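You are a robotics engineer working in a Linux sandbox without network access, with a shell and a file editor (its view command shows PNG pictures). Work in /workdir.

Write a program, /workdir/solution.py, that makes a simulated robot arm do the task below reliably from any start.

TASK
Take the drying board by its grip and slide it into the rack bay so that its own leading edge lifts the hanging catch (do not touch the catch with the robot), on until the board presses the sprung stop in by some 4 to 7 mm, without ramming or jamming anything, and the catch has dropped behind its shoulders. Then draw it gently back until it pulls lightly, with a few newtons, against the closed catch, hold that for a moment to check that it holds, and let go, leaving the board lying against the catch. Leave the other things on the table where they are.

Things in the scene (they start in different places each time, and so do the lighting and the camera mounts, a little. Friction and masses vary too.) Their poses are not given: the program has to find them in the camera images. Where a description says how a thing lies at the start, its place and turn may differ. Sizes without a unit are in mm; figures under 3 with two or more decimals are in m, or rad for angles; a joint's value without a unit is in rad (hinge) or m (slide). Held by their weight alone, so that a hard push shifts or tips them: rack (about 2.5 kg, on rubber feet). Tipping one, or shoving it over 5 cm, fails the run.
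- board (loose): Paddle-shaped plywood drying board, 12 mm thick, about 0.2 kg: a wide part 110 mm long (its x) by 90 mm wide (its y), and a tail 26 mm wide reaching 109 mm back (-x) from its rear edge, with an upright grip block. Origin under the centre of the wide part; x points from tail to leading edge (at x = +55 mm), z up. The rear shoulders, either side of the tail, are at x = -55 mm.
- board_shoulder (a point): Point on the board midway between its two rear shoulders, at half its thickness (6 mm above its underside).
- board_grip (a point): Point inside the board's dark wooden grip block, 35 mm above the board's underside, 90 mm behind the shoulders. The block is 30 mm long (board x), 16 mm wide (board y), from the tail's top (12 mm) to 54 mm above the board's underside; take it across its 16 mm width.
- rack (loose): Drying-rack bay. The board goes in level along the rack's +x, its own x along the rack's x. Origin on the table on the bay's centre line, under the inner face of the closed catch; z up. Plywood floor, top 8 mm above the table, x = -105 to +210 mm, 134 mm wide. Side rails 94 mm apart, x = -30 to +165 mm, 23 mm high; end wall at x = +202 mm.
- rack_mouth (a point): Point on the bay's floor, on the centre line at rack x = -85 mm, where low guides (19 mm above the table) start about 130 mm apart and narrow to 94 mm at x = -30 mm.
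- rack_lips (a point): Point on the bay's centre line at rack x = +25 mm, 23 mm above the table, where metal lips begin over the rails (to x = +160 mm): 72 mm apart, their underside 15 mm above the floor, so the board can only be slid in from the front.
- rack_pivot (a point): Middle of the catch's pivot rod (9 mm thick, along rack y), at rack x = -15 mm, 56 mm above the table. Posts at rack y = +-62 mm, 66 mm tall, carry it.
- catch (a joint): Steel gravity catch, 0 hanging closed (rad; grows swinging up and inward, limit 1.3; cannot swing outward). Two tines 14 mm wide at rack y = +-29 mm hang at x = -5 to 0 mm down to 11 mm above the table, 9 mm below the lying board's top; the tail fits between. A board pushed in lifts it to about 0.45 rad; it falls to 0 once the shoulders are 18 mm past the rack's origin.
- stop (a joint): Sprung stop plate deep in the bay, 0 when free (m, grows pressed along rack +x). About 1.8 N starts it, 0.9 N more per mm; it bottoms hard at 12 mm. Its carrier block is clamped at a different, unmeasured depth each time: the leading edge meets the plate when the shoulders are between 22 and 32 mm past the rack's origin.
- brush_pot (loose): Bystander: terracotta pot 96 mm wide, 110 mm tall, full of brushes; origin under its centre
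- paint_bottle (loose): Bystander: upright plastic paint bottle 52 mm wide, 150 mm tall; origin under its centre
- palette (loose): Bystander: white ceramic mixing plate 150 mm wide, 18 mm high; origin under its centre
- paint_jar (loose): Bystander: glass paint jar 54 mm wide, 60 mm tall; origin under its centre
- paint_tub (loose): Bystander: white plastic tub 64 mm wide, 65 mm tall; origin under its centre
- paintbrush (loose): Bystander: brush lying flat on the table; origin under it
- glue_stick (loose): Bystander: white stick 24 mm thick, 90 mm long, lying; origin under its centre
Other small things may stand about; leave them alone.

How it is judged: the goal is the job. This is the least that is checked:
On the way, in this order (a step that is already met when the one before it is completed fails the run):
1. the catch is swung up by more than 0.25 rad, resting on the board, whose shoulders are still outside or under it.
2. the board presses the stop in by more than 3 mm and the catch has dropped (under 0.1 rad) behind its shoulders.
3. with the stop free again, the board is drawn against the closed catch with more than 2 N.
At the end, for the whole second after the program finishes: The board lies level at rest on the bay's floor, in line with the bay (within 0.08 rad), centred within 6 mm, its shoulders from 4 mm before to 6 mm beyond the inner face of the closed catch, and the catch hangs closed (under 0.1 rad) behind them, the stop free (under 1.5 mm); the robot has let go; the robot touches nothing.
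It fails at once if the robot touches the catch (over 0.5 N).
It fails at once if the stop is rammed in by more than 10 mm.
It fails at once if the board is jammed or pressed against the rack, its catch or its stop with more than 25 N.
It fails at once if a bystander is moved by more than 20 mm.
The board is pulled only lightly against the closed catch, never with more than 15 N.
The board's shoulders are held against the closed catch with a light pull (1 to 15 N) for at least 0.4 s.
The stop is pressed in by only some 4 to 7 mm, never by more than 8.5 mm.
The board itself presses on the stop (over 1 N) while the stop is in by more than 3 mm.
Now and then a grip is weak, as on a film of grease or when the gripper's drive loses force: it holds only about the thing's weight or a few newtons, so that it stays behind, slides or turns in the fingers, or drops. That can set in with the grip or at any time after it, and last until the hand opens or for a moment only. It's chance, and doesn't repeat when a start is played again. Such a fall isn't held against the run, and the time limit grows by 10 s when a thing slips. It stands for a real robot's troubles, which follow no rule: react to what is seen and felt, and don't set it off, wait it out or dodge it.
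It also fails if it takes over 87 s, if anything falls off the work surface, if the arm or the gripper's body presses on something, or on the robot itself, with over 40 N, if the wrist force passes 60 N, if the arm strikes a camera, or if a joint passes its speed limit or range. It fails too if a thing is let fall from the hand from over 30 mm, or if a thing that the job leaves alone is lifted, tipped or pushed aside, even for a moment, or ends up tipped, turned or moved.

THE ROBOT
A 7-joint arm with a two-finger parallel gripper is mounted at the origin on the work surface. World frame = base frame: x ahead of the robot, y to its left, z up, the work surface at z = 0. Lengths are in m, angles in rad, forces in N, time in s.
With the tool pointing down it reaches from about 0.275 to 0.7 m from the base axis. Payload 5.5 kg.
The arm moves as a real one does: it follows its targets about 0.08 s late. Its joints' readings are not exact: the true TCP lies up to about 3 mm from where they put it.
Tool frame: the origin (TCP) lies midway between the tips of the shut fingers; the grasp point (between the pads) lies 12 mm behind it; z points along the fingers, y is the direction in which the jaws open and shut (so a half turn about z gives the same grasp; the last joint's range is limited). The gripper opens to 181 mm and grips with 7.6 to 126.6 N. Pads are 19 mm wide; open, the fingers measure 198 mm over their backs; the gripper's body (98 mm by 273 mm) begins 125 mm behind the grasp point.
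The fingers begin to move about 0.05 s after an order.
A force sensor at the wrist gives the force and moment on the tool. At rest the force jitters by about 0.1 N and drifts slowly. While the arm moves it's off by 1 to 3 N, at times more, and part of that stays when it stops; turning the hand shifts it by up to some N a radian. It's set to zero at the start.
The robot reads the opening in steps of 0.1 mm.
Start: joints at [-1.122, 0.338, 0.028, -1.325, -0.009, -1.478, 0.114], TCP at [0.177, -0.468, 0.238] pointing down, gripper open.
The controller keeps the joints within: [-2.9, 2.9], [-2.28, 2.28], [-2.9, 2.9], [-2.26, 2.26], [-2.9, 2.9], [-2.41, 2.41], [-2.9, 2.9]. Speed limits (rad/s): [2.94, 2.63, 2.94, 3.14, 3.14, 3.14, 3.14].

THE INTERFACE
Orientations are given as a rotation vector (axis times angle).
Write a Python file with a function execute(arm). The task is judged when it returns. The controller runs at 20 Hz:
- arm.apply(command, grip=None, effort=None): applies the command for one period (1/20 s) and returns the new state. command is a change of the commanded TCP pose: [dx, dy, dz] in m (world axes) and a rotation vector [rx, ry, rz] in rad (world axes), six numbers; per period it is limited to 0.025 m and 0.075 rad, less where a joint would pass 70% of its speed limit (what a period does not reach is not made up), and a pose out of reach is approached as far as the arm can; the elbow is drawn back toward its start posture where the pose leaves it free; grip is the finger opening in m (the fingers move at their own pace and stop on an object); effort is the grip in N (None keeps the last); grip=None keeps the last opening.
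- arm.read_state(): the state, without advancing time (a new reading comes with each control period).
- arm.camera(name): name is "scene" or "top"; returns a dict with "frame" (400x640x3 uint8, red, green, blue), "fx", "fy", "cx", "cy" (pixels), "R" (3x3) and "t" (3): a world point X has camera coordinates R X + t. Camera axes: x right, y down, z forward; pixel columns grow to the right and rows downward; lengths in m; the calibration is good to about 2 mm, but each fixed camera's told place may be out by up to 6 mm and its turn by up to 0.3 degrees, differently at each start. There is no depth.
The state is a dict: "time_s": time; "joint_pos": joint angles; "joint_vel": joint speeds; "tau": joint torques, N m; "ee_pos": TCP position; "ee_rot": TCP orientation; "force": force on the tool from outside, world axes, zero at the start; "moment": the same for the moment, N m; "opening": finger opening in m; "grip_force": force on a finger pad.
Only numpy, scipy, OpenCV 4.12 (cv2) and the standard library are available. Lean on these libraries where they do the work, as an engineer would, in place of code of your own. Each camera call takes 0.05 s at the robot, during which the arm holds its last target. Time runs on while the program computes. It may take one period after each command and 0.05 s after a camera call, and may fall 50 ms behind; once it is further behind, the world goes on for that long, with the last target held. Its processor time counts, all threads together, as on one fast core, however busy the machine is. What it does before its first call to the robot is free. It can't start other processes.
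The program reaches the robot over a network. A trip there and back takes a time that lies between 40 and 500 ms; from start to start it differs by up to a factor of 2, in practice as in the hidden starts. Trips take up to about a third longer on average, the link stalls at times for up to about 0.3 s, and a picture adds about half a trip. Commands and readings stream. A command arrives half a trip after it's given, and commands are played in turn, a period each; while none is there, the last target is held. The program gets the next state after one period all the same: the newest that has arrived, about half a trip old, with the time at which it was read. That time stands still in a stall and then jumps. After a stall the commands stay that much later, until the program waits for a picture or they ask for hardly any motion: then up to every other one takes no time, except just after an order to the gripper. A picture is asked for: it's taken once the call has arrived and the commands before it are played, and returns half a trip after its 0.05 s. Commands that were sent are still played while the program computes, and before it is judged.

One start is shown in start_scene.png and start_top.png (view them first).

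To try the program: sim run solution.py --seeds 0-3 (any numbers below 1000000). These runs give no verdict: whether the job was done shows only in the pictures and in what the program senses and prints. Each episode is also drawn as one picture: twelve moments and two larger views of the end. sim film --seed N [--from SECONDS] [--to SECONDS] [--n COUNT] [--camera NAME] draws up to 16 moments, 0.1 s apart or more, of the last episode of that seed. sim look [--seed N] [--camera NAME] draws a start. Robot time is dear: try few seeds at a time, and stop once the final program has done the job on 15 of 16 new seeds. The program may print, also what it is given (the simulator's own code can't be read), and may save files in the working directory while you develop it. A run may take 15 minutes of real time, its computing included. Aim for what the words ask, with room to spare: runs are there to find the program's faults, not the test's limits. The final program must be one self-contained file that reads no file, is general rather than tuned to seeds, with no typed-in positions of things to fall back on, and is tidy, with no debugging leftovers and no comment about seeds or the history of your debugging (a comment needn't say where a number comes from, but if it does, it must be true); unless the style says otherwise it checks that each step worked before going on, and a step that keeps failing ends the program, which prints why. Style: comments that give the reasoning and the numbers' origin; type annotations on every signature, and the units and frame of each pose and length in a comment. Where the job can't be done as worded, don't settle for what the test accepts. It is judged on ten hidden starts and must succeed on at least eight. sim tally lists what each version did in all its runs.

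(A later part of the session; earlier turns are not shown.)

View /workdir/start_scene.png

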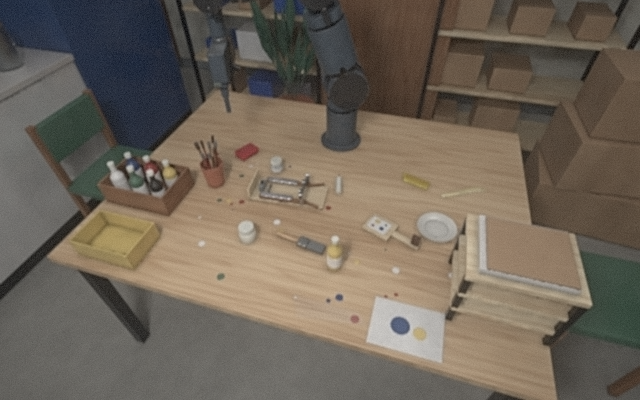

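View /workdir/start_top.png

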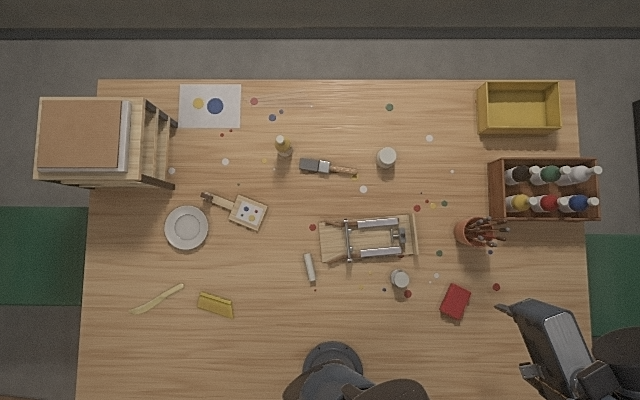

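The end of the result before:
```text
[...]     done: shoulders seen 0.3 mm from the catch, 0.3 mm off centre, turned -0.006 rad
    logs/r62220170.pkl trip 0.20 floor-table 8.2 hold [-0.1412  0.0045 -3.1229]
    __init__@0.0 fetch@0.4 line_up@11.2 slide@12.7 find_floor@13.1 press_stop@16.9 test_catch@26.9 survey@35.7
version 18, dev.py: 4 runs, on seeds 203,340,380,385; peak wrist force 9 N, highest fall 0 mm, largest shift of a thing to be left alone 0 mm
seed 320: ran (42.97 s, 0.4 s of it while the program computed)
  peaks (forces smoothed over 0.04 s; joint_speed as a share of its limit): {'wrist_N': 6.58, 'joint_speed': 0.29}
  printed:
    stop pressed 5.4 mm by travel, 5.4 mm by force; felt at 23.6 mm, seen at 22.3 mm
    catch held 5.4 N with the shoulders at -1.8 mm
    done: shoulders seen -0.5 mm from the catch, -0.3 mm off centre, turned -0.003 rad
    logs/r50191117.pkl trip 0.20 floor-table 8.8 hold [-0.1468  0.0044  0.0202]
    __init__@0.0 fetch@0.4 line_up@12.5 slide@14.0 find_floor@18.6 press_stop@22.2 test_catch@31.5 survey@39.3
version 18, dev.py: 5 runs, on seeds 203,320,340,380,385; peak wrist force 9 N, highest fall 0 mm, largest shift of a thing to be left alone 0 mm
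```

```bash
cd /workdir; sed -n '/^def without_splashes/,/^    def shifted/p' solution.py; python3 - <<'E'
import ast
t=ast.parse(open('/workdir/solution.py').read())
for n in ast.walk(t):
    if isinstance(n,ast.FunctionDef) and (n.returns is None or any(a.annotation is None and a.arg!='self' for a in n.args.args)): print('unannotated',n.name)
src=open('/workdir/solution.py').read()
import re
for name in set(re.findall(r'\b[A-Z][A-Z_]{2,}\b',src))|{n.name for n in ast.walk(t) if isinstance(n,ast.FunctionDef)}:
    if len(re.findall(r'\b%s\b'%name,src))<2: print('once',name)
E
```

```text
def without_splashes(mask: Array, view: View, rack: Array, board: Array) -> Array:
    """A picture mask less board and rack (flat poses) and less the paint splashes, which
    are flat and smaller than the glue stick's 190 or so pixels."""
    mask = np.uint8(mask)
    for frame, rect in ((board, BOARD_PARTS[0]), (board, BOARD_PARTS[1]), (rack, FLOOR)):
        mask[view.pixels(frame, BOARD_TOP, grown(rect, 0.012))] = 0  # with its blurred rim
    _, labels, stats, _ = cv2.connectedComponentsWithStats(mask)
    return mask * np.uint8(stats[labels, cv2.CC_STAT_AREA] >= 105)


class Clutter:
    """The things on the table, from a view that the arm does not block."""
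    HALF, CELL = 0.55, 0.005  # m, the map's half width and cell size

    def __init__(self, view: View, rack: Array, board: Array) -> None:
        self.frame = np.array([np.mean(REACH), 0, 0])  # flat pose of the map's centre
        # Wood is the commonest colour; the limits lie beyond what its grain and shadows do.
        workspace = view.pixels(self.frame, 0.0, grown((0, 0, 0, 0), 0.3))
        blue, green = (image - np.median(image[workspace]) for image in (view.blue, view.green))
        things = without_splashes((abs(blue) > 0.22) | (abs(green) > 0.12), view, rack, board)
        # What can lie before the mouth is white or grey (glue stick, brush head). Its
        # outline is traced finely, at about half its contrast, as rack x and y (m).
        pale = cv2.dilate(without_splashes(blue > 0.18, view, rack, board), np.ones((3, 3)))
        rows, columns = np.nonzero(view.rectify(blue * pale, rack, 0.014, 0.3, 0.001) > 0.14)
        self.pale = np.array([columns, rows]) * 0.001 - 0.3
        # Heights are unknown, and a tall thing stands nearer the camera than it appears.
        things = np.maximum(*(view.rectify(things, self.frame, z, self.HALF, self.CELL) for z in (0.01, 0.08)))
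        walls = self.cells(to_world(rack, corners((GUIDES_X, *FLOOR[1:]))))
        cv2.fillConvexPoly(things, np.round(walls).astype(np.int32), 1)
        self.distance = cv2.distanceTransform(1 - things, cv2.DIST_L2, 5) * self.CELL

    def cells(self, xy: Array) -> Array:
        """Column and row of world points (m)."""
        return (to_local(self.frame, xy) + self.HALF) / self.CELL

    def clearance(self, boards: Array) -> Array:
        """The board's distance (m) from the nearest thing, for each of N flat poses."""
        points = boards[:, None, :2] + np.einsum("ijn,pj->npi", turn(boards[:, 2]), FOOTPRINT)
        return map_coordinates(self.distance, self.cells(points).T[::-1], order=1, mode="nearest").min(axis=0)


# ---------------------------------------------------------------------- planning

class Lane:
    """The board's way into the bay. It crosses whatever lies before the mouth at carrying
    height, comes down once its wide part is past, and uses the rails' play to hold its
    tail aside until that is past as well."""
    WIDE, LENGTH = NOSE_X - SHOULDER_X, NOSE_X - TAIL_X  # m

    def __init__(self, rack: Array, clutter: Clutter) -> None:
        self.rack = rack
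        x, y = clutter.pale[:, (clutter.pale[0] < FLOOR[0]) & (abs(clutter.pale[1]) < WIDE_HALF + 0.004)]
        self.landing = np.max(x + 0.006 + self.WIDE, initial=LANDING_X)  # m, the nose's rack x
        if self.landing > -0.01:  # the tines hang at -5 mm
            raise GiveUp("a bystander leaves the board no room to come down before the catch")
        self.front = FLOOR[0]  # m, rack x up to which the tail keeps aside
        self.swerve = 0.0      # m, rack y wanted for the tail's axis there
        near = (abs(y) < TAIL_HALF + 0.005) & (x > self.landing - self.LENGTH - 0.004)
        if near.any():
            self.front = x[near].max()
            side = -np.sign(y[x > self.landing - self.LENGTH - 0.004].mean())
            needed = TAIL_HALF + np.max(side * y[near])
            room = self.room(self.front + self.LENGTH)  # least as the tail's end passes
            if needed > room + 0.001:  # the outline is good to about 1 mm
                raise GiveUp(f"a bystander lies {needed * 1000:.0f} mm into the path of the board's tail, "
                             f"and the rails let the tail give way by only {room * 1000:.0f} mm")
            self.swerve = side * (needed + 0.005)

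    def pivot(self, nose: float) -> float:
        """Rack x (m) of the middle of the part between the rails, with the nose at rack x `nose`."""
        nose = max(nose, self.landing)
        return (nose + np.clip(RAILS_X, nose - self.WIDE, nose)) / 2

    def room(self, nose: float) -> float:
        """How far (m) the tail can give way at `front`, using 1.7 of the rails' 2 mm of play."""
        pivot = self.pivot(nose)
        return min(0.0017 * (pivot - self.front) / max(nose - pivot, 1e-3), 0.014)

    def board(self, nose: float) -> Array:
        """Flat pose of the board with its nose at rack x `nose` (m)."""
        pivot = self.pivot(nose)
        swerve = np.clip(self.swerve, -self.room(nose), self.room(nose))
        swerve *= 1 - ease((nose - self.LENGTH - self.front) / 0.025)  # straight again once past
        yaw = swerve / (self.front - pivot)
        return compose(self.rack, [nose - NOSE_X, yaw * (nose - NOSE_X - pivot), yaw])


def grips_of(boards: Array) -> Array:
    """World x, y (m) of the grasp for each of N flat board poses."""
    return boards[:, :2] + GRIP_X * np.column_stack([np.cos(boards[:, 2]), np.sin(boards[:, 2])])


def plan_carry(start: Array, goal: Array, clutter: Clutter, yaw_now: float) -> Array:
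    """Flat hand poses that take the board from flat pose `start` to `goal`. The board
    turns about its middle, where it sweeps least. The path's bend, the turn's timing and
    sense, and the way round of the jaws are chosen for clearance, reach, wrist and time.
    `yaw_now` is the hand's present yaw (rad)."""
    u = np.linspace(0, 1, 33)
    middle = (NOSE_X + TAIL_X) / 2  # m, board x
    first, last = to_world(start, [middle, 0]), to_world(goal, [middle, 0])
    short = wrap(goal[2] - start[2])
    bends = np.linspace(-0.09, 0.09, 5)  # m, world offset of the path's halfway point
    best_cost, best = np.inf, None
    for bend, timing, swing in product(product(bends, bends), (u, u * u, u * (2 - u)),
                                       (short, short - np.copysign(2 * np.pi, short))):
        yaw = start[2] + swing * timing
        centre = first + np.outer(u, last - first) + np.outer(4 * u * (1 - u), bend)
        boards = np.column_stack([centre - middle * np.column_stack([np.cos(yaw), np.sin(yaw)]), yaw])
        grips = grips_of(boards)
        radius = np.hypot(*grips.T)
        if radius.min() < min(REACH[0], *radius[[0, -1]]) or radius.max() > max(REACH[1], *radius[[0, -1]]):
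            continue
        clearance = clutter.clearance(boards)
        # Costs are roughly seconds; nearness counts from 30 mm and outweighs the rest.
        cost = (60 * np.mean(np.maximum(1 - clearance / 0.03, 0) ** 2) + abs(swing)
                + 4 * np.linalg.norm(np.diff(grips, axis=0), axis=1).sum())
        azimuth = np.arctan2(grips[:, 1], grips[:, 0])
        for half_turns in range(-3, 4):
            hand_yaw = yaw + half_turns * np.pi
            total = cost + 0.3 * abs(hand_yaw[0] - yaw_now)
            if abs(WRIST_ZERO - hand_yaw + azimuth).max() < WRIST_RANGE and total < best_cost:
                best_cost, best = total, np.column_stack([grips, hand_yaw])
    if best is None:
        raise GiveUp("no way from the board to the rack is within the arm's range")
    return best


def free_spot(board: Array, rack: Array, clutter: Clutter) -> Array:
    """The flat pose nearest `board`, at its heading, where it can be left on the table."""
    steps = np.linspace(-0.12, 0.12, 25)  # m, board frame
    spots = np.array([compose(board, [x, y, 0]) for x, y in product(steps, steps)])
    radius = np.hypot(*grips_of(spots).T)
    cost = (np.hypot(*(spots - board)[:, :2].T) + 5 * np.maximum(0.02 - clutter.clearance(spots), 0)
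            + (radius < REACH[0]) + (radius > REACH[1]))
    return next((spot for spot in spots[np.argsort(cost)] if not on_rack(spot, rack, 0.011)), board)


# ------------------------------------------------------------------------- robot

class Overhang:
    """Watches the moment of the hanging board, which vanishes when its nose sinks or stays down."""

    def __init__(self, empty: float, sign: float, table_z: float) -> None:
        # `empty`: the reading (N m) before the grip; `table_z`: the TCP's world z (m) then.
        self.sign, self.table_z = sign, table_z
        self.expected = empty + sign * OVERHANG

    def lost(self, moment: float, z: float) -> bool:
        """Whether over half the moment (N m) is missing with the TCP at world z (m)."""
        if z < self.table_z + 0.005:
            return False
        missing = self.sign * (self.expected - moment)
        self.expected += 0.03 * (moment - self.expected)  # follows the sensor's drift as the hand turns
        return missing > 0.6 * OVERHANG


class Hand:
    """The arm with the fingers pointing down, and a watch on what it holds."""

    def __init__(self, arm: Any) -> None:
        self.arm = arm
        self.state = arm.read_state()
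        self.readings = deque([self.state], maxlen=40)  # distinct states, newest last
        self.fresh = True      # False while the link stalls
        self.holding = False   # the grip is checked every period
        self.overhang: Optional[Overhang] = None  # set while the board should hang free
        self.trip = 0.6        # s, the quickest picture call so far: the link's delay
        self.target = np.zeros(4)  # commanded hand pose
        self.target = self.pose()
        self.level()

    def pose(self) -> Array:
        """Measured hand pose, its yaw on the same winding as the target's."""
        axes = Rotation.from_rotvec(self.state["ee_rot"]).as_matrix()
        yaw = self.target[3] + wrap(np.arctan2(axes[1, 0], axes[0, 0]) - self.target[3])
        return np.append(self.state["ee_pos"], yaw)

    def level(self) -> None:
        """Take out the small tilt that the hand starts with."""
        down = Rotation.from_euler("xz", [np.pi, self.target[3]])
        tilt = down * Rotation.from_rotvec(self.state["ee_rot"]).inv()
        self.state = self.arm.apply([0, 0, 0, *tilt.as_rotvec()])

    def recent(self, key: str, count: int) -> Array:
        """Median of a state entry over the last `count` readings."""
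        return np.median([state[key] for state in list(self.readings)[-count:]], axis=0)

    def pitch_moment(self) -> float:
        """Moment (N m) about the jaws' axis; a median, as the joints' stick-slip causes spikes."""
        states = list(self.readings)[-7:]
        turns = Rotation.from_rotvec([state["ee_rot"] for state in states])
        return float(np.median(turns.apply([state["moment"] for state in states], inverse=True)[:, 1]))

    def step(self, target: Array, grip: Optional[float] = None, effort: Optional[float] = None) -> None:
        """One period towards a hand pose, with an opening (m) and a grip (N) if given."""
        change = target - self.target
        state = self.arm.apply([*change[:3], 0, 0, change[3]], grip=grip, effort=effort)
        self.target = target.copy()
        self.fresh = state["time_s"] > self.state["time_s"]
        self.state = state
        if self.fresh:
            self.readings.append(state)
            self.check_grip()

    def check_grip(self) -> None:
        """Raise a Setback if the board has left the fingers or has turned in them."""
        if self.holding and not self.has_block():
            raise Setback("the board has left the fingers")
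        if self.holding and self.state["grip_force"] < 0.75 * FIRM:
            raise Setback("the gripper has lost its force")
        if self.overhang and self.overhang.lost(self.pitch_moment(), self.recent("ee_pos", 7)[2]):
            raise Setback("the board has turned in the fingers")

    def has_block(self) -> bool:
        """Whether the jaws stand at the block's 16 mm."""
        return abs(self.state["opening"] - 0.016) < 0.003

    def wait(self, seconds: float) -> None:
        """Hold the target."""
        for _ in range(round(seconds / PERIOD)):
            self.step(self.target)

    def follow(self, path: Array, speed: float, accel: float = 0.7) -> None:
        """Go along hand poses within `speed` (m/s) and `accel` (m/s2), and within 1.3 rad/s,
        which is below the 1.5 rad/s at which the controller would clip the commands."""
        legs = np.diff(path, axis=0) * (len(path) - 1)
        length, angle = np.linalg.norm(legs[:, :3], axis=1).max(), abs(legs[:, 3]).max()
        cruise = max(length / speed, angle / 1.3)  # s for the whole path at full speed
        push = np.pi / 2 * max(length / accel, angle / 2.5)  # s2; ramp time * cruise time
        ramp = max(push / max(cruise, np.sqrt(push), 1e-6), 0.25)  # s
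        total = max(cruise, ramp) + ramp
        times = np.arange(PERIOD / 2, total, PERIOD)
        progress = np.cumsum(ease(np.minimum(times, total - times) / ramp))
        knots = np.linspace(0, progress[-1], len(path))
        for reached in progress:
            self.step(np.array([np.interp(reached, knots, column) for column in path.T]))

    def move(self, goal: Array, speed: float) -> None:
        """Straight to a hand pose at up to `speed` (m/s)."""
        self.follow(np.array([self.target, goal]), speed)

    def move_z(self, z: float, speed: float) -> None:
        """Straight up or down to world z (m) at up to `speed` (m/s)."""
        self.move(at_height(flat(self.target), z), speed)

    def swing(self, goal: Array) -> None:
        """To a hand pose on an arc about the base, by way of the travel radius and height."""
        first, last = (np.array([np.hypot(*pose[:2]), pose[2]]) for pose in (self.target, goal))
        travel = np.array([TRAVEL_R, TRAVEL_Z])
        u = np.linspace(0, 1, 60)
        radius, z = (travel + np.outer(1 - ease(2 * u), first - travel) + np.outer(ease(2 * u - 1), last - travel)).T
        azimuth = np.linspace(azimuth_of(self.target), azimuth_of(goal), len(u))
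        yaw = np.linspace(self.target[3], goal[3], len(u))
        path = np.column_stack([radius * np.cos(azimuth), radius * np.sin(azimuth), z, yaw])
        # Space the poses evenly, a radian counting as 0.3 m, so that the pace is even.
        along = np.append(0, np.cumsum(np.linalg.norm(np.diff(path, axis=0) * [1, 1, 1, 0.3], axis=1)))
        self.follow(np.column_stack([np.interp(u * along[-1], along, column) for column in path.T]), 0.4)

    def settle(self) -> None:
        """Wait until the commands are played and the arm has stopped creeping. Joint
        friction leaves it about 1 mm off; much more means that it did not get there."""
        self.wait(self.trip + 0.1)
        for _ in range(30):
            places = np.array([state["ee_pos"] for state in list(self.readings)[-5:]])
            error = np.linalg.norm(places[-1] - self.target[:3])
            if self.fresh and np.ptp(places, axis=0).max() < 0.0004 and error < 0.002:
                return
            self.wait(PERIOD)
        if error > 0.006:
            self.target = self.pose()
            raise Setback(f"the hand stopped {error * 1000:.0f} mm short of its target")

    def look(self) -> View:
        """A top picture, taken once all commands are played."""
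        view = View(self.arm.camera("top"))
        before, self.state = self.state["time_s"], self.arm.read_state()
        self.trip = float(np.clip(self.state["time_s"] - before, 0.2, self.trip))
        return view

    def close(self) -> None:
        """Grip the block: gently first, so that the board centres itself without a blow.
        A grip that does not keep its force is opened and taken again."""
        for _ in range(3):
            self.step(self.target, grip=0.0, effort=GENTLE)
            self.await_jaws(lambda: self.state["grip_force"] > 1 or self.state["opening"] < 0.005)
            self.step(self.target, effort=FIRM)
            self.wait(self.trip + 0.25)
            if not self.has_block():
                raise Setback("the jaws missed the block")
            if min(state["grip_force"] for state in list(self.readings)[-2:]) > 0.9 * FIRM:
                self.holding = True
                return
            print(f"weak grip at {self.state['time_s']:.1f} s: gripping again")
            self.open()
        raise Setback("the gripper does not keep its force")

    def open(self) -> None:
        """Let go."""
        self.holding, self.overhang = False, None
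        self.step(self.target, grip=JAWS_OPEN)
        if not self.await_jaws(lambda: abs(self.state["opening"] - JAWS_OPEN) < 0.006):
            raise GiveUp("the gripper does not open")

    def await_jaws(self, done: Callable[[], bool]) -> bool:
        """Wait up to 2 s for the jaws; whether they got there."""
        for _ in range(round(2.0 / PERIOD)):
            if done():
                return True
            self.wait(PERIOD)
        return False


# ----------------------------------------------------------------------- the job

class Job:
    """The steps of the task and what has been learnt on the way."""

    def __init__(self, arm: Any) -> None:
        self.hand = Hand(arm)
        self.home_azimuth = azimuth_of(self.hand.target)  # rad; from there the arm hides nothing
        for _ in range(3):
            view = self.hand.look()
            self.rack = find_rack(view)  # flat pose
            self.board = None if self.rack is None else find_board(view, self.rack)  # flat pose, as last seen lying
            if self.board is not None:
                break
        else:
            raise GiveUp("the rack was not found" if self.rack is None else "the board was not found")
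        self.stop_x = find_stop(view, self.rack)  # m, rack x of the shoulders at the stop
        self.clutter = Clutter(view, self.rack, self.board)
        self.lane = Lane(self.rack, self.clutter)
        self.stage = self.choose_stage()  # flat pose
        # The hand's flat pose in the frame of the board as the camera sees it. Once
        # measured it includes the camera's error near the rack.
        self.hold = np.array([GRIP_X, 0.0, 0.0])
        self.table_z = GRIP_Z            # m, TCP's world z with the held board on the table
        self.floor_z = GRIP_Z + FLOOR_Z  # m, the same with its hanging nose on the bay's floor
        self.tare = np.zeros(3)          # N, world: the force reading with nothing touched
        self.at_rack = False             # the board is lined up and on its way in
        self.pressed = False             # the stop has been pressed
        self.tested = False              # the catch has held the pull

    def choose_stage(self) -> Array:
        """Flat board pose for lining up: nose 12 mm before the floor, or as near to
        that as the arm reaches."""
        for nose in np.arange(FLOOR[0] - 0.012, LANDING_X, 0.005):  # m, rack x
            stage = self.lane.board(nose)
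            if np.linalg.norm(to_world(stage, [GRIP_X, 0])) < REACH[1] + 0.01:
                break
        return stage

    # Where the held board is, and what it feels

    def hand_for(self, board: Array, z: float) -> Array:
        """Hand pose, with the TCP at world z (m), that holds the board at a flat pose."""
        pose = compose(board, self.hold)
        pose[2] = self.hand.target[3] + wrap(pose[2] - self.hand.target[3])
        return at_height(pose, z)

    def board_for(self, hand_pose: Array) -> Array:
        """Flat pose of the board held at a hand pose."""
        return compose(flat(hand_pose), relative(self.hold, np.zeros(3)))

    def rack_x(self, board_x: float, hand_pose: Array) -> float:
        """Rack x (m) of the point at `board_x` (m) on the board's axis, at a hand pose."""
        return float(to_local(self.rack, to_world(self.board_for(hand_pose), [board_x, 0]))[0])

    def shifted(self, x: float, y: float = 0.0, z: float = 0.0) -> Array:
once WARP_INVERSE_MAP
once INTER_LINEAR
once TM_CCOEFF_NORMED
once CC_STAT_AREA
once BORDER_REPLICATE
once execute
```

```bash
cd /workdir; sim run solution.py --seeds 500-507 | grep -v drawn; sim tally | grep "as it stands"
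```

```text
seed 500: ran (42.43 s, 0.47 s of it while the program computed)
  peaks (forces smoothed over 0.04 s; joint_speed as a share of its limit): {'wrist_N': 6.48, 'joint_speed': 0.35}
  printed:
    stop pressed 5.1 mm by travel, 5.1 mm by force; felt at 23.7 mm, seen at 25.8 mm
    catch held 3.1 N with the shoulders at -1.3 mm
    done: shoulders seen 0.1 mm from the catch, 0.8 mm off centre, turned -0.014 rad
seed 501: ran (53.61 s, 0.49 s of it while the program computed)
  peaks (forces smoothed over 0.04 s; joint_speed as a share of its limit): {'wrist_N': 8.3, 'joint_speed': 0.41}
  printed:
    setback at 10.6 s: the gripper has lost its force
    weak grip at 17.5 s: gripping again
    weak grip at 18.7 s: gripping again
    stop pressed 5.3 mm by travel, 5.2 mm by force; felt at 23.0 mm, seen at 25.0 mm
    catch held 5.4 N with the shoulders at -0.7 mm
    done: shoulders seen -0.4 mm from the catch, 0.6 mm off centre, turned -0.008 rad
seed 502: ran (43.75 s, 0.49 s of it while the program computed)
  peaks (forces smoothed over 0.04 s; joint_speed as a share of its limit): {'wrist_N': 6.41, 'joint_speed': 0.27}
  printed:
    stop pressed 5.2 mm by travel, 4.8 mm by force; felt at 30.6 mm, seen at 31.3 mm
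    catch held 5.4 N with the shoulders at -0.5 mm
    done: shoulders seen -0.8 mm from the catch, -0.4 mm off centre, turned -0.001 rad
seed 503: ran (40.55 s, 0.42 s of it while the program computed)
  peaks (forces smoothed over 0.04 s; joint_speed as a share of its limit): {'wrist_N': 7.47, 'joint_speed': 0.28}
  printed:
    stop pressed 5.6 mm by travel, 5.7 mm by force; felt at 27.4 mm, seen at 28.3 mm
    catch held 5.2 N with the shoulders at -0.2 mm
    done: shoulders seen -0.1 mm from the catch, 0.2 mm off centre, turned 0.008 rad
seed 504: ran (41.45 s, 0.42 s of it while the program computed)
  peaks (forces smoothed over 0.04 s; joint_speed as a share of its limit): {'wrist_N': 7.06, 'joint_speed': 0.29}
  printed:
    stop pressed 5.4 mm by travel, 5.3 mm by force; felt at 28.3 mm, seen at 30.5 mm
    catch held 5.6 N with the shoulders at -1.4 mm
    done: shoulders seen 0.1 mm from the catch, 1.0 mm off centre, turned -0.000 rad
seed 505: ran (42.07 s, 0.45 s of it while the program computed)
  peaks (forces smoothed over 0.04 s; joint_speed as a share of its limit): {'wrist_N': 6.51, 'joint_speed': 0.41}
  printed:
    stop pressed 5.3 mm by travel, 5.3 mm by force; felt at 30.2 mm, seen at 29.8 mm
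    catch held 5.5 N with the shoulders at -1.1 mm
    done: shoulders seen 0.1 mm from the catch, -1.1 mm off centre, turned -0.015 rad
seed 506: ran (44.63 s, 0.42 s of it while the program computed)
  peaks (forces smoothed over 0.04 s; joint_speed as a share of its limit): {'wrist_N': 7.07, 'joint_speed': 0.37}
  printed:
    weak grip at 6.4 s: gripping again
    stop pressed 5.3 mm by travel, 5.1 mm by force; felt at 30.3 mm, seen at 33.3 mm
    catch held 5.9 N with the shoulders at -1.3 mm
    done: shoulders seen -0.6 mm from the catch, -0.6 mm off centre, turned -0.002 rad
seed 507: ran (41.63 s, 0.43 s of it while the program computed)
  peaks (forces smoothed over 0.04 s; joint_speed as a share of its limit): {'wrist_N': 7.05, 'joint_speed': 0.25}
  printed:
    stop pressed 6.0 mm by travel, 5.7 mm by force; felt at 26.1 mm, seen at 24.8 mm
    catch held 5.3 N with the shoulders at -1.5 mm
    done: shoulders seen 0.2 mm from the catch, 1.0 mm off centre, turned 0.002 rad
8 run
version 19, solution.py as it stands: 8 runs, on seeds 500-507; peak wrist force 8 N, highest fall 0 mm, largest shift of a thing to be left alone 0 mm
```

```bash
cd /workdir; sim run solution.py --seeds 508-515 | grep -v drawn; sim tally | grep "as it stands"; ls -t pics | head -3; sim film --seed 507 --from 27 --to 40 --n 6 --camera top
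```

```text
seed 508: ran (41.68 s, 0.43 s of it while the program computed)
  peaks (forces smoothed over 0.04 s; joint_speed as a share of its limit): {'wrist_N': 7.27, 'joint_speed': 0.29}
  printed:
    stop pressed 6.0 mm by travel, 5.7 mm by force; felt at 24.6 mm, seen at 25.5 mm
    catch held 5.7 N with the shoulders at -0.5 mm
    done: shoulders seen -0.1 mm from the catch, 0.5 mm off centre, turned -0.010 rad
seed 509: ran (39.93 s, 0.48 s of it while the program computed)
  peaks (forces smoothed over 0.04 s; joint_speed as a share of its limit): {'wrist_N': 6.58, 'joint_speed': 0.25}
  printed:
    stop pressed 5.4 mm by travel, 5.2 mm by force; felt at 24.7 mm, seen at 25.5 mm
    catch held 5.1 N with the shoulders at 0.6 mm
    done: shoulders seen 0.4 mm from the catch, -0.2 mm off centre, turned -0.005 rad
seed 510: ran (40.16 s, 0.47 s of it while the program computed)
  peaks (forces smoothed over 0.04 s; joint_speed as a share of its limit): {'wrist_N': 6.47, 'joint_speed': 0.31}
  printed:
    stop pressed 5.3 mm by travel, 5.3 mm by force; felt at 25.2 mm, seen at 26.8 mm
    catch held 5.3 N with the shoulders at -1.3 mm
    done: shoulders seen -0.2 mm from the catch, 0.1 mm off centre, turned 0.007 rad
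seed 511: ran (45.6 s, 0.44 s of it while the program computed)
  peaks (forces smoothed over 0.04 s; joint_speed as a share of its limit): {'wrist_N': 6.43, 'joint_speed': 0.28}
  printed:
    weak grip at 6.5 s: gripping again
    weak grip at 7.8 s: gripping again
    stop pressed 5.3 mm by travel, 5.0 mm by force; felt at 30.2 mm, seen at 30.8 mm
    catch held 5.0 N with the shoulders at -1.0 mm
    done: shoulders seen -0.9 mm from the catch, 1.5 mm off centre, turned 0.006 rad
seed 512: ran (40.18 s, 0.41 s of it while the program computed)
  peaks (forces smoothed over 0.04 s; joint_speed as a share of its limit): {'wrist_N': 6.44, 'joint_speed': 0.41}
  printed:
    stop pressed 5.2 mm by travel, 5.1 mm by force; felt at 24.4 mm, seen at 21.5 mm
    catch held 5.3 N with the shoulders at -1.8 mm
    done: shoulders seen 0.8 mm from the catch, -0.1 mm off centre, turned 0.003 rad
seed 513: ran (42.17 s, 0.37 s of it while the program computed)
  peaks (forces smoothed over 0.04 s; joint_speed as a share of its limit): {'wrist_N': 7.06, 'joint_speed': 0.4}
  printed:
    stop pressed 5.8 mm by travel, 5.8 mm by force; felt at 25.6 mm, seen at 24.5 mm
    catch held 5.2 N with the shoulders at -1.3 mm
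    done: shoulders seen 0.4 mm from the catch, -0.4 mm off centre, turned -0.008 rad
seed 514: ran (42.47 s, 0.37 s of it while the program computed)
  peaks (forces smoothed over 0.04 s; joint_speed as a share of its limit): {'wrist_N': 6.61, 'joint_speed': 0.38}
  printed:
    stop pressed 5.0 mm by travel, 5.2 mm by force; felt at 27.9 mm, seen at 26.3 mm
    catch held 5.1 N with the shoulders at -1.7 mm
    done: shoulders seen -0.2 mm from the catch, -0.5 mm off centre, turned -0.000 rad
seed 515: ran (44.1 s, 0.39 s of it while the program computed)
  peaks (forces smoothed over 0.04 s; joint_speed as a share of its limit): {'wrist_N': 6.91, 'joint_speed': 0.34}
  printed:
    stop pressed 5.3 mm by travel, 5.4 mm by force; felt at 29.0 mm, seen at 29.8 mm
    catch held 5.7 N with the shoulders at -0.3 mm
    done: shoulders seen -0.0 mm from the catch, 1.5 mm off centre, turned 0.002 rad
8 run
version 19, solution.py as it stands: 16 runs, on seeds 500-515; peak wrist force 8 N, highest fall 0 mm, largest shift of a thing to be left alone 0 mm
film_65_515.png
film_65_514.png
film_65_513.png
picture: /workdir/pics/part_0_507.png
```

View /workdir/pics/part_0_507.png

View /workdir/pics/film_65_515.png

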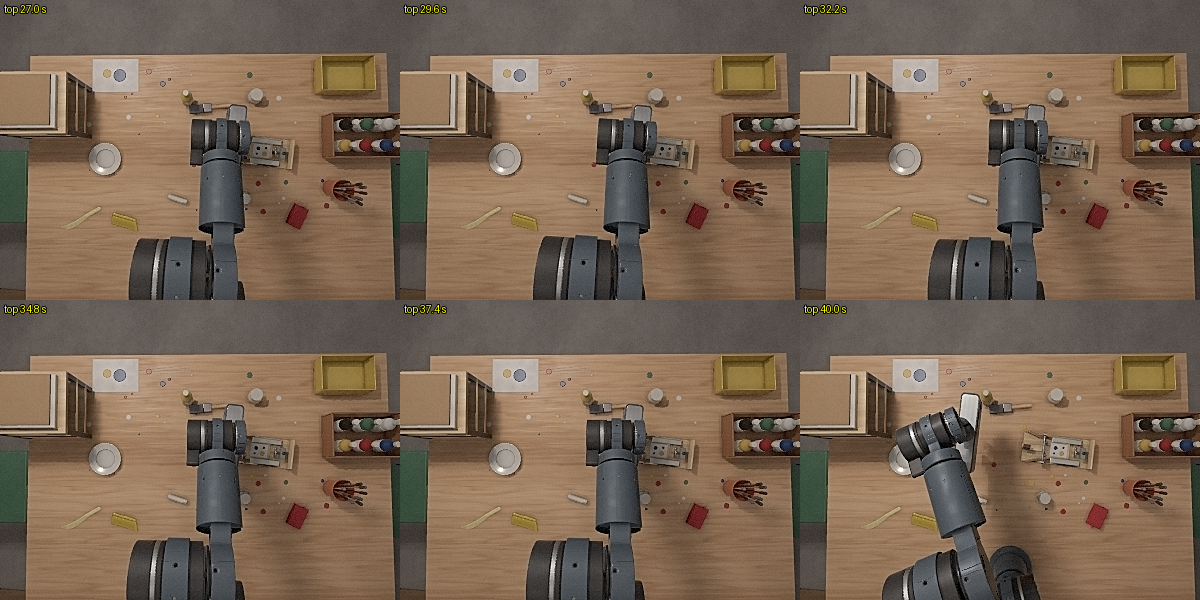

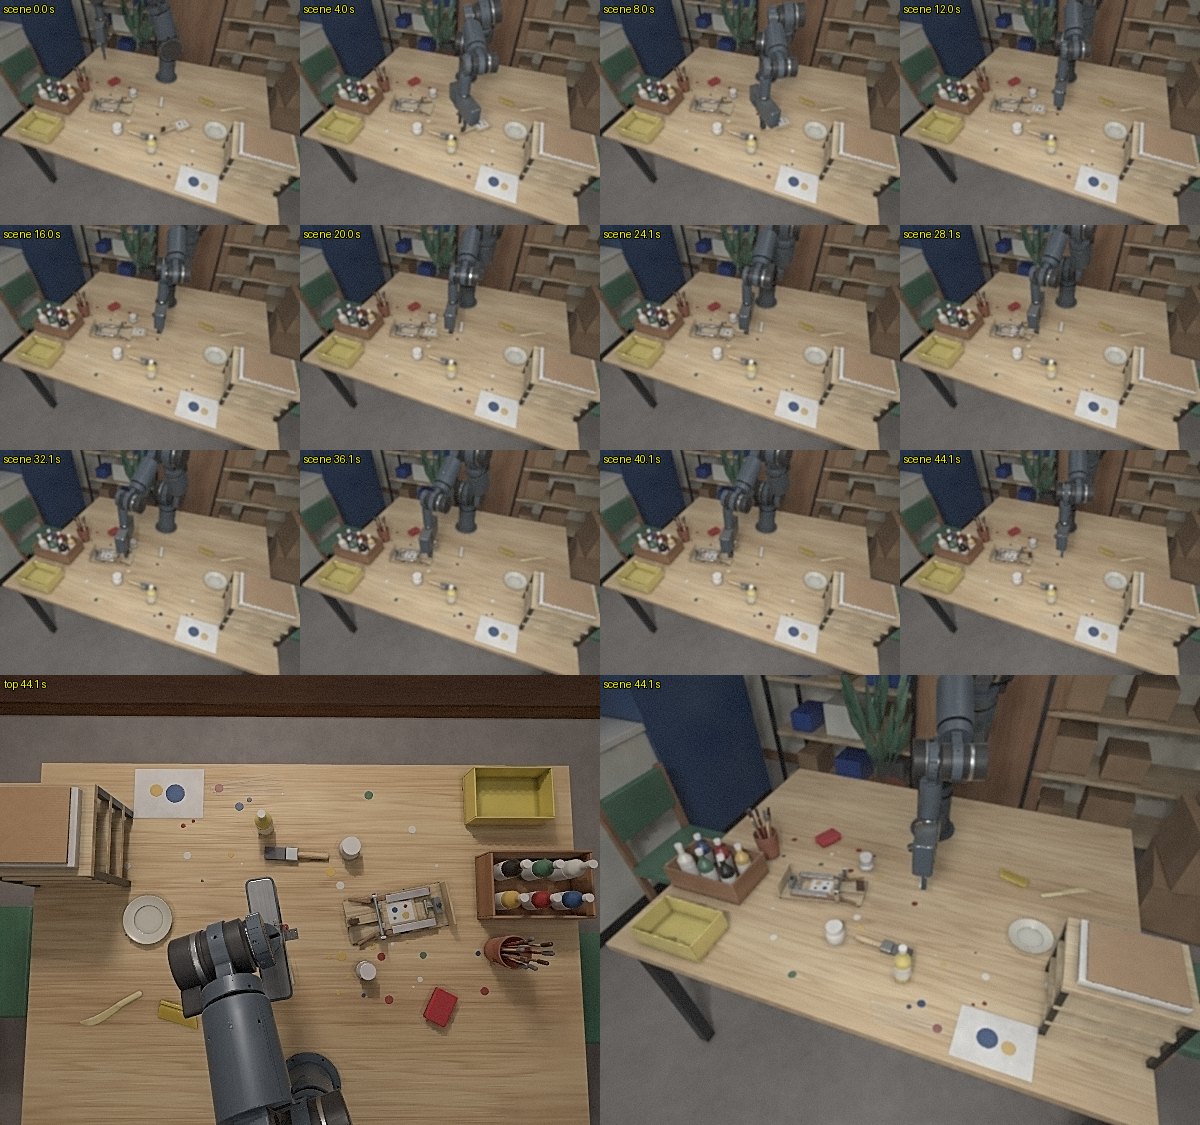

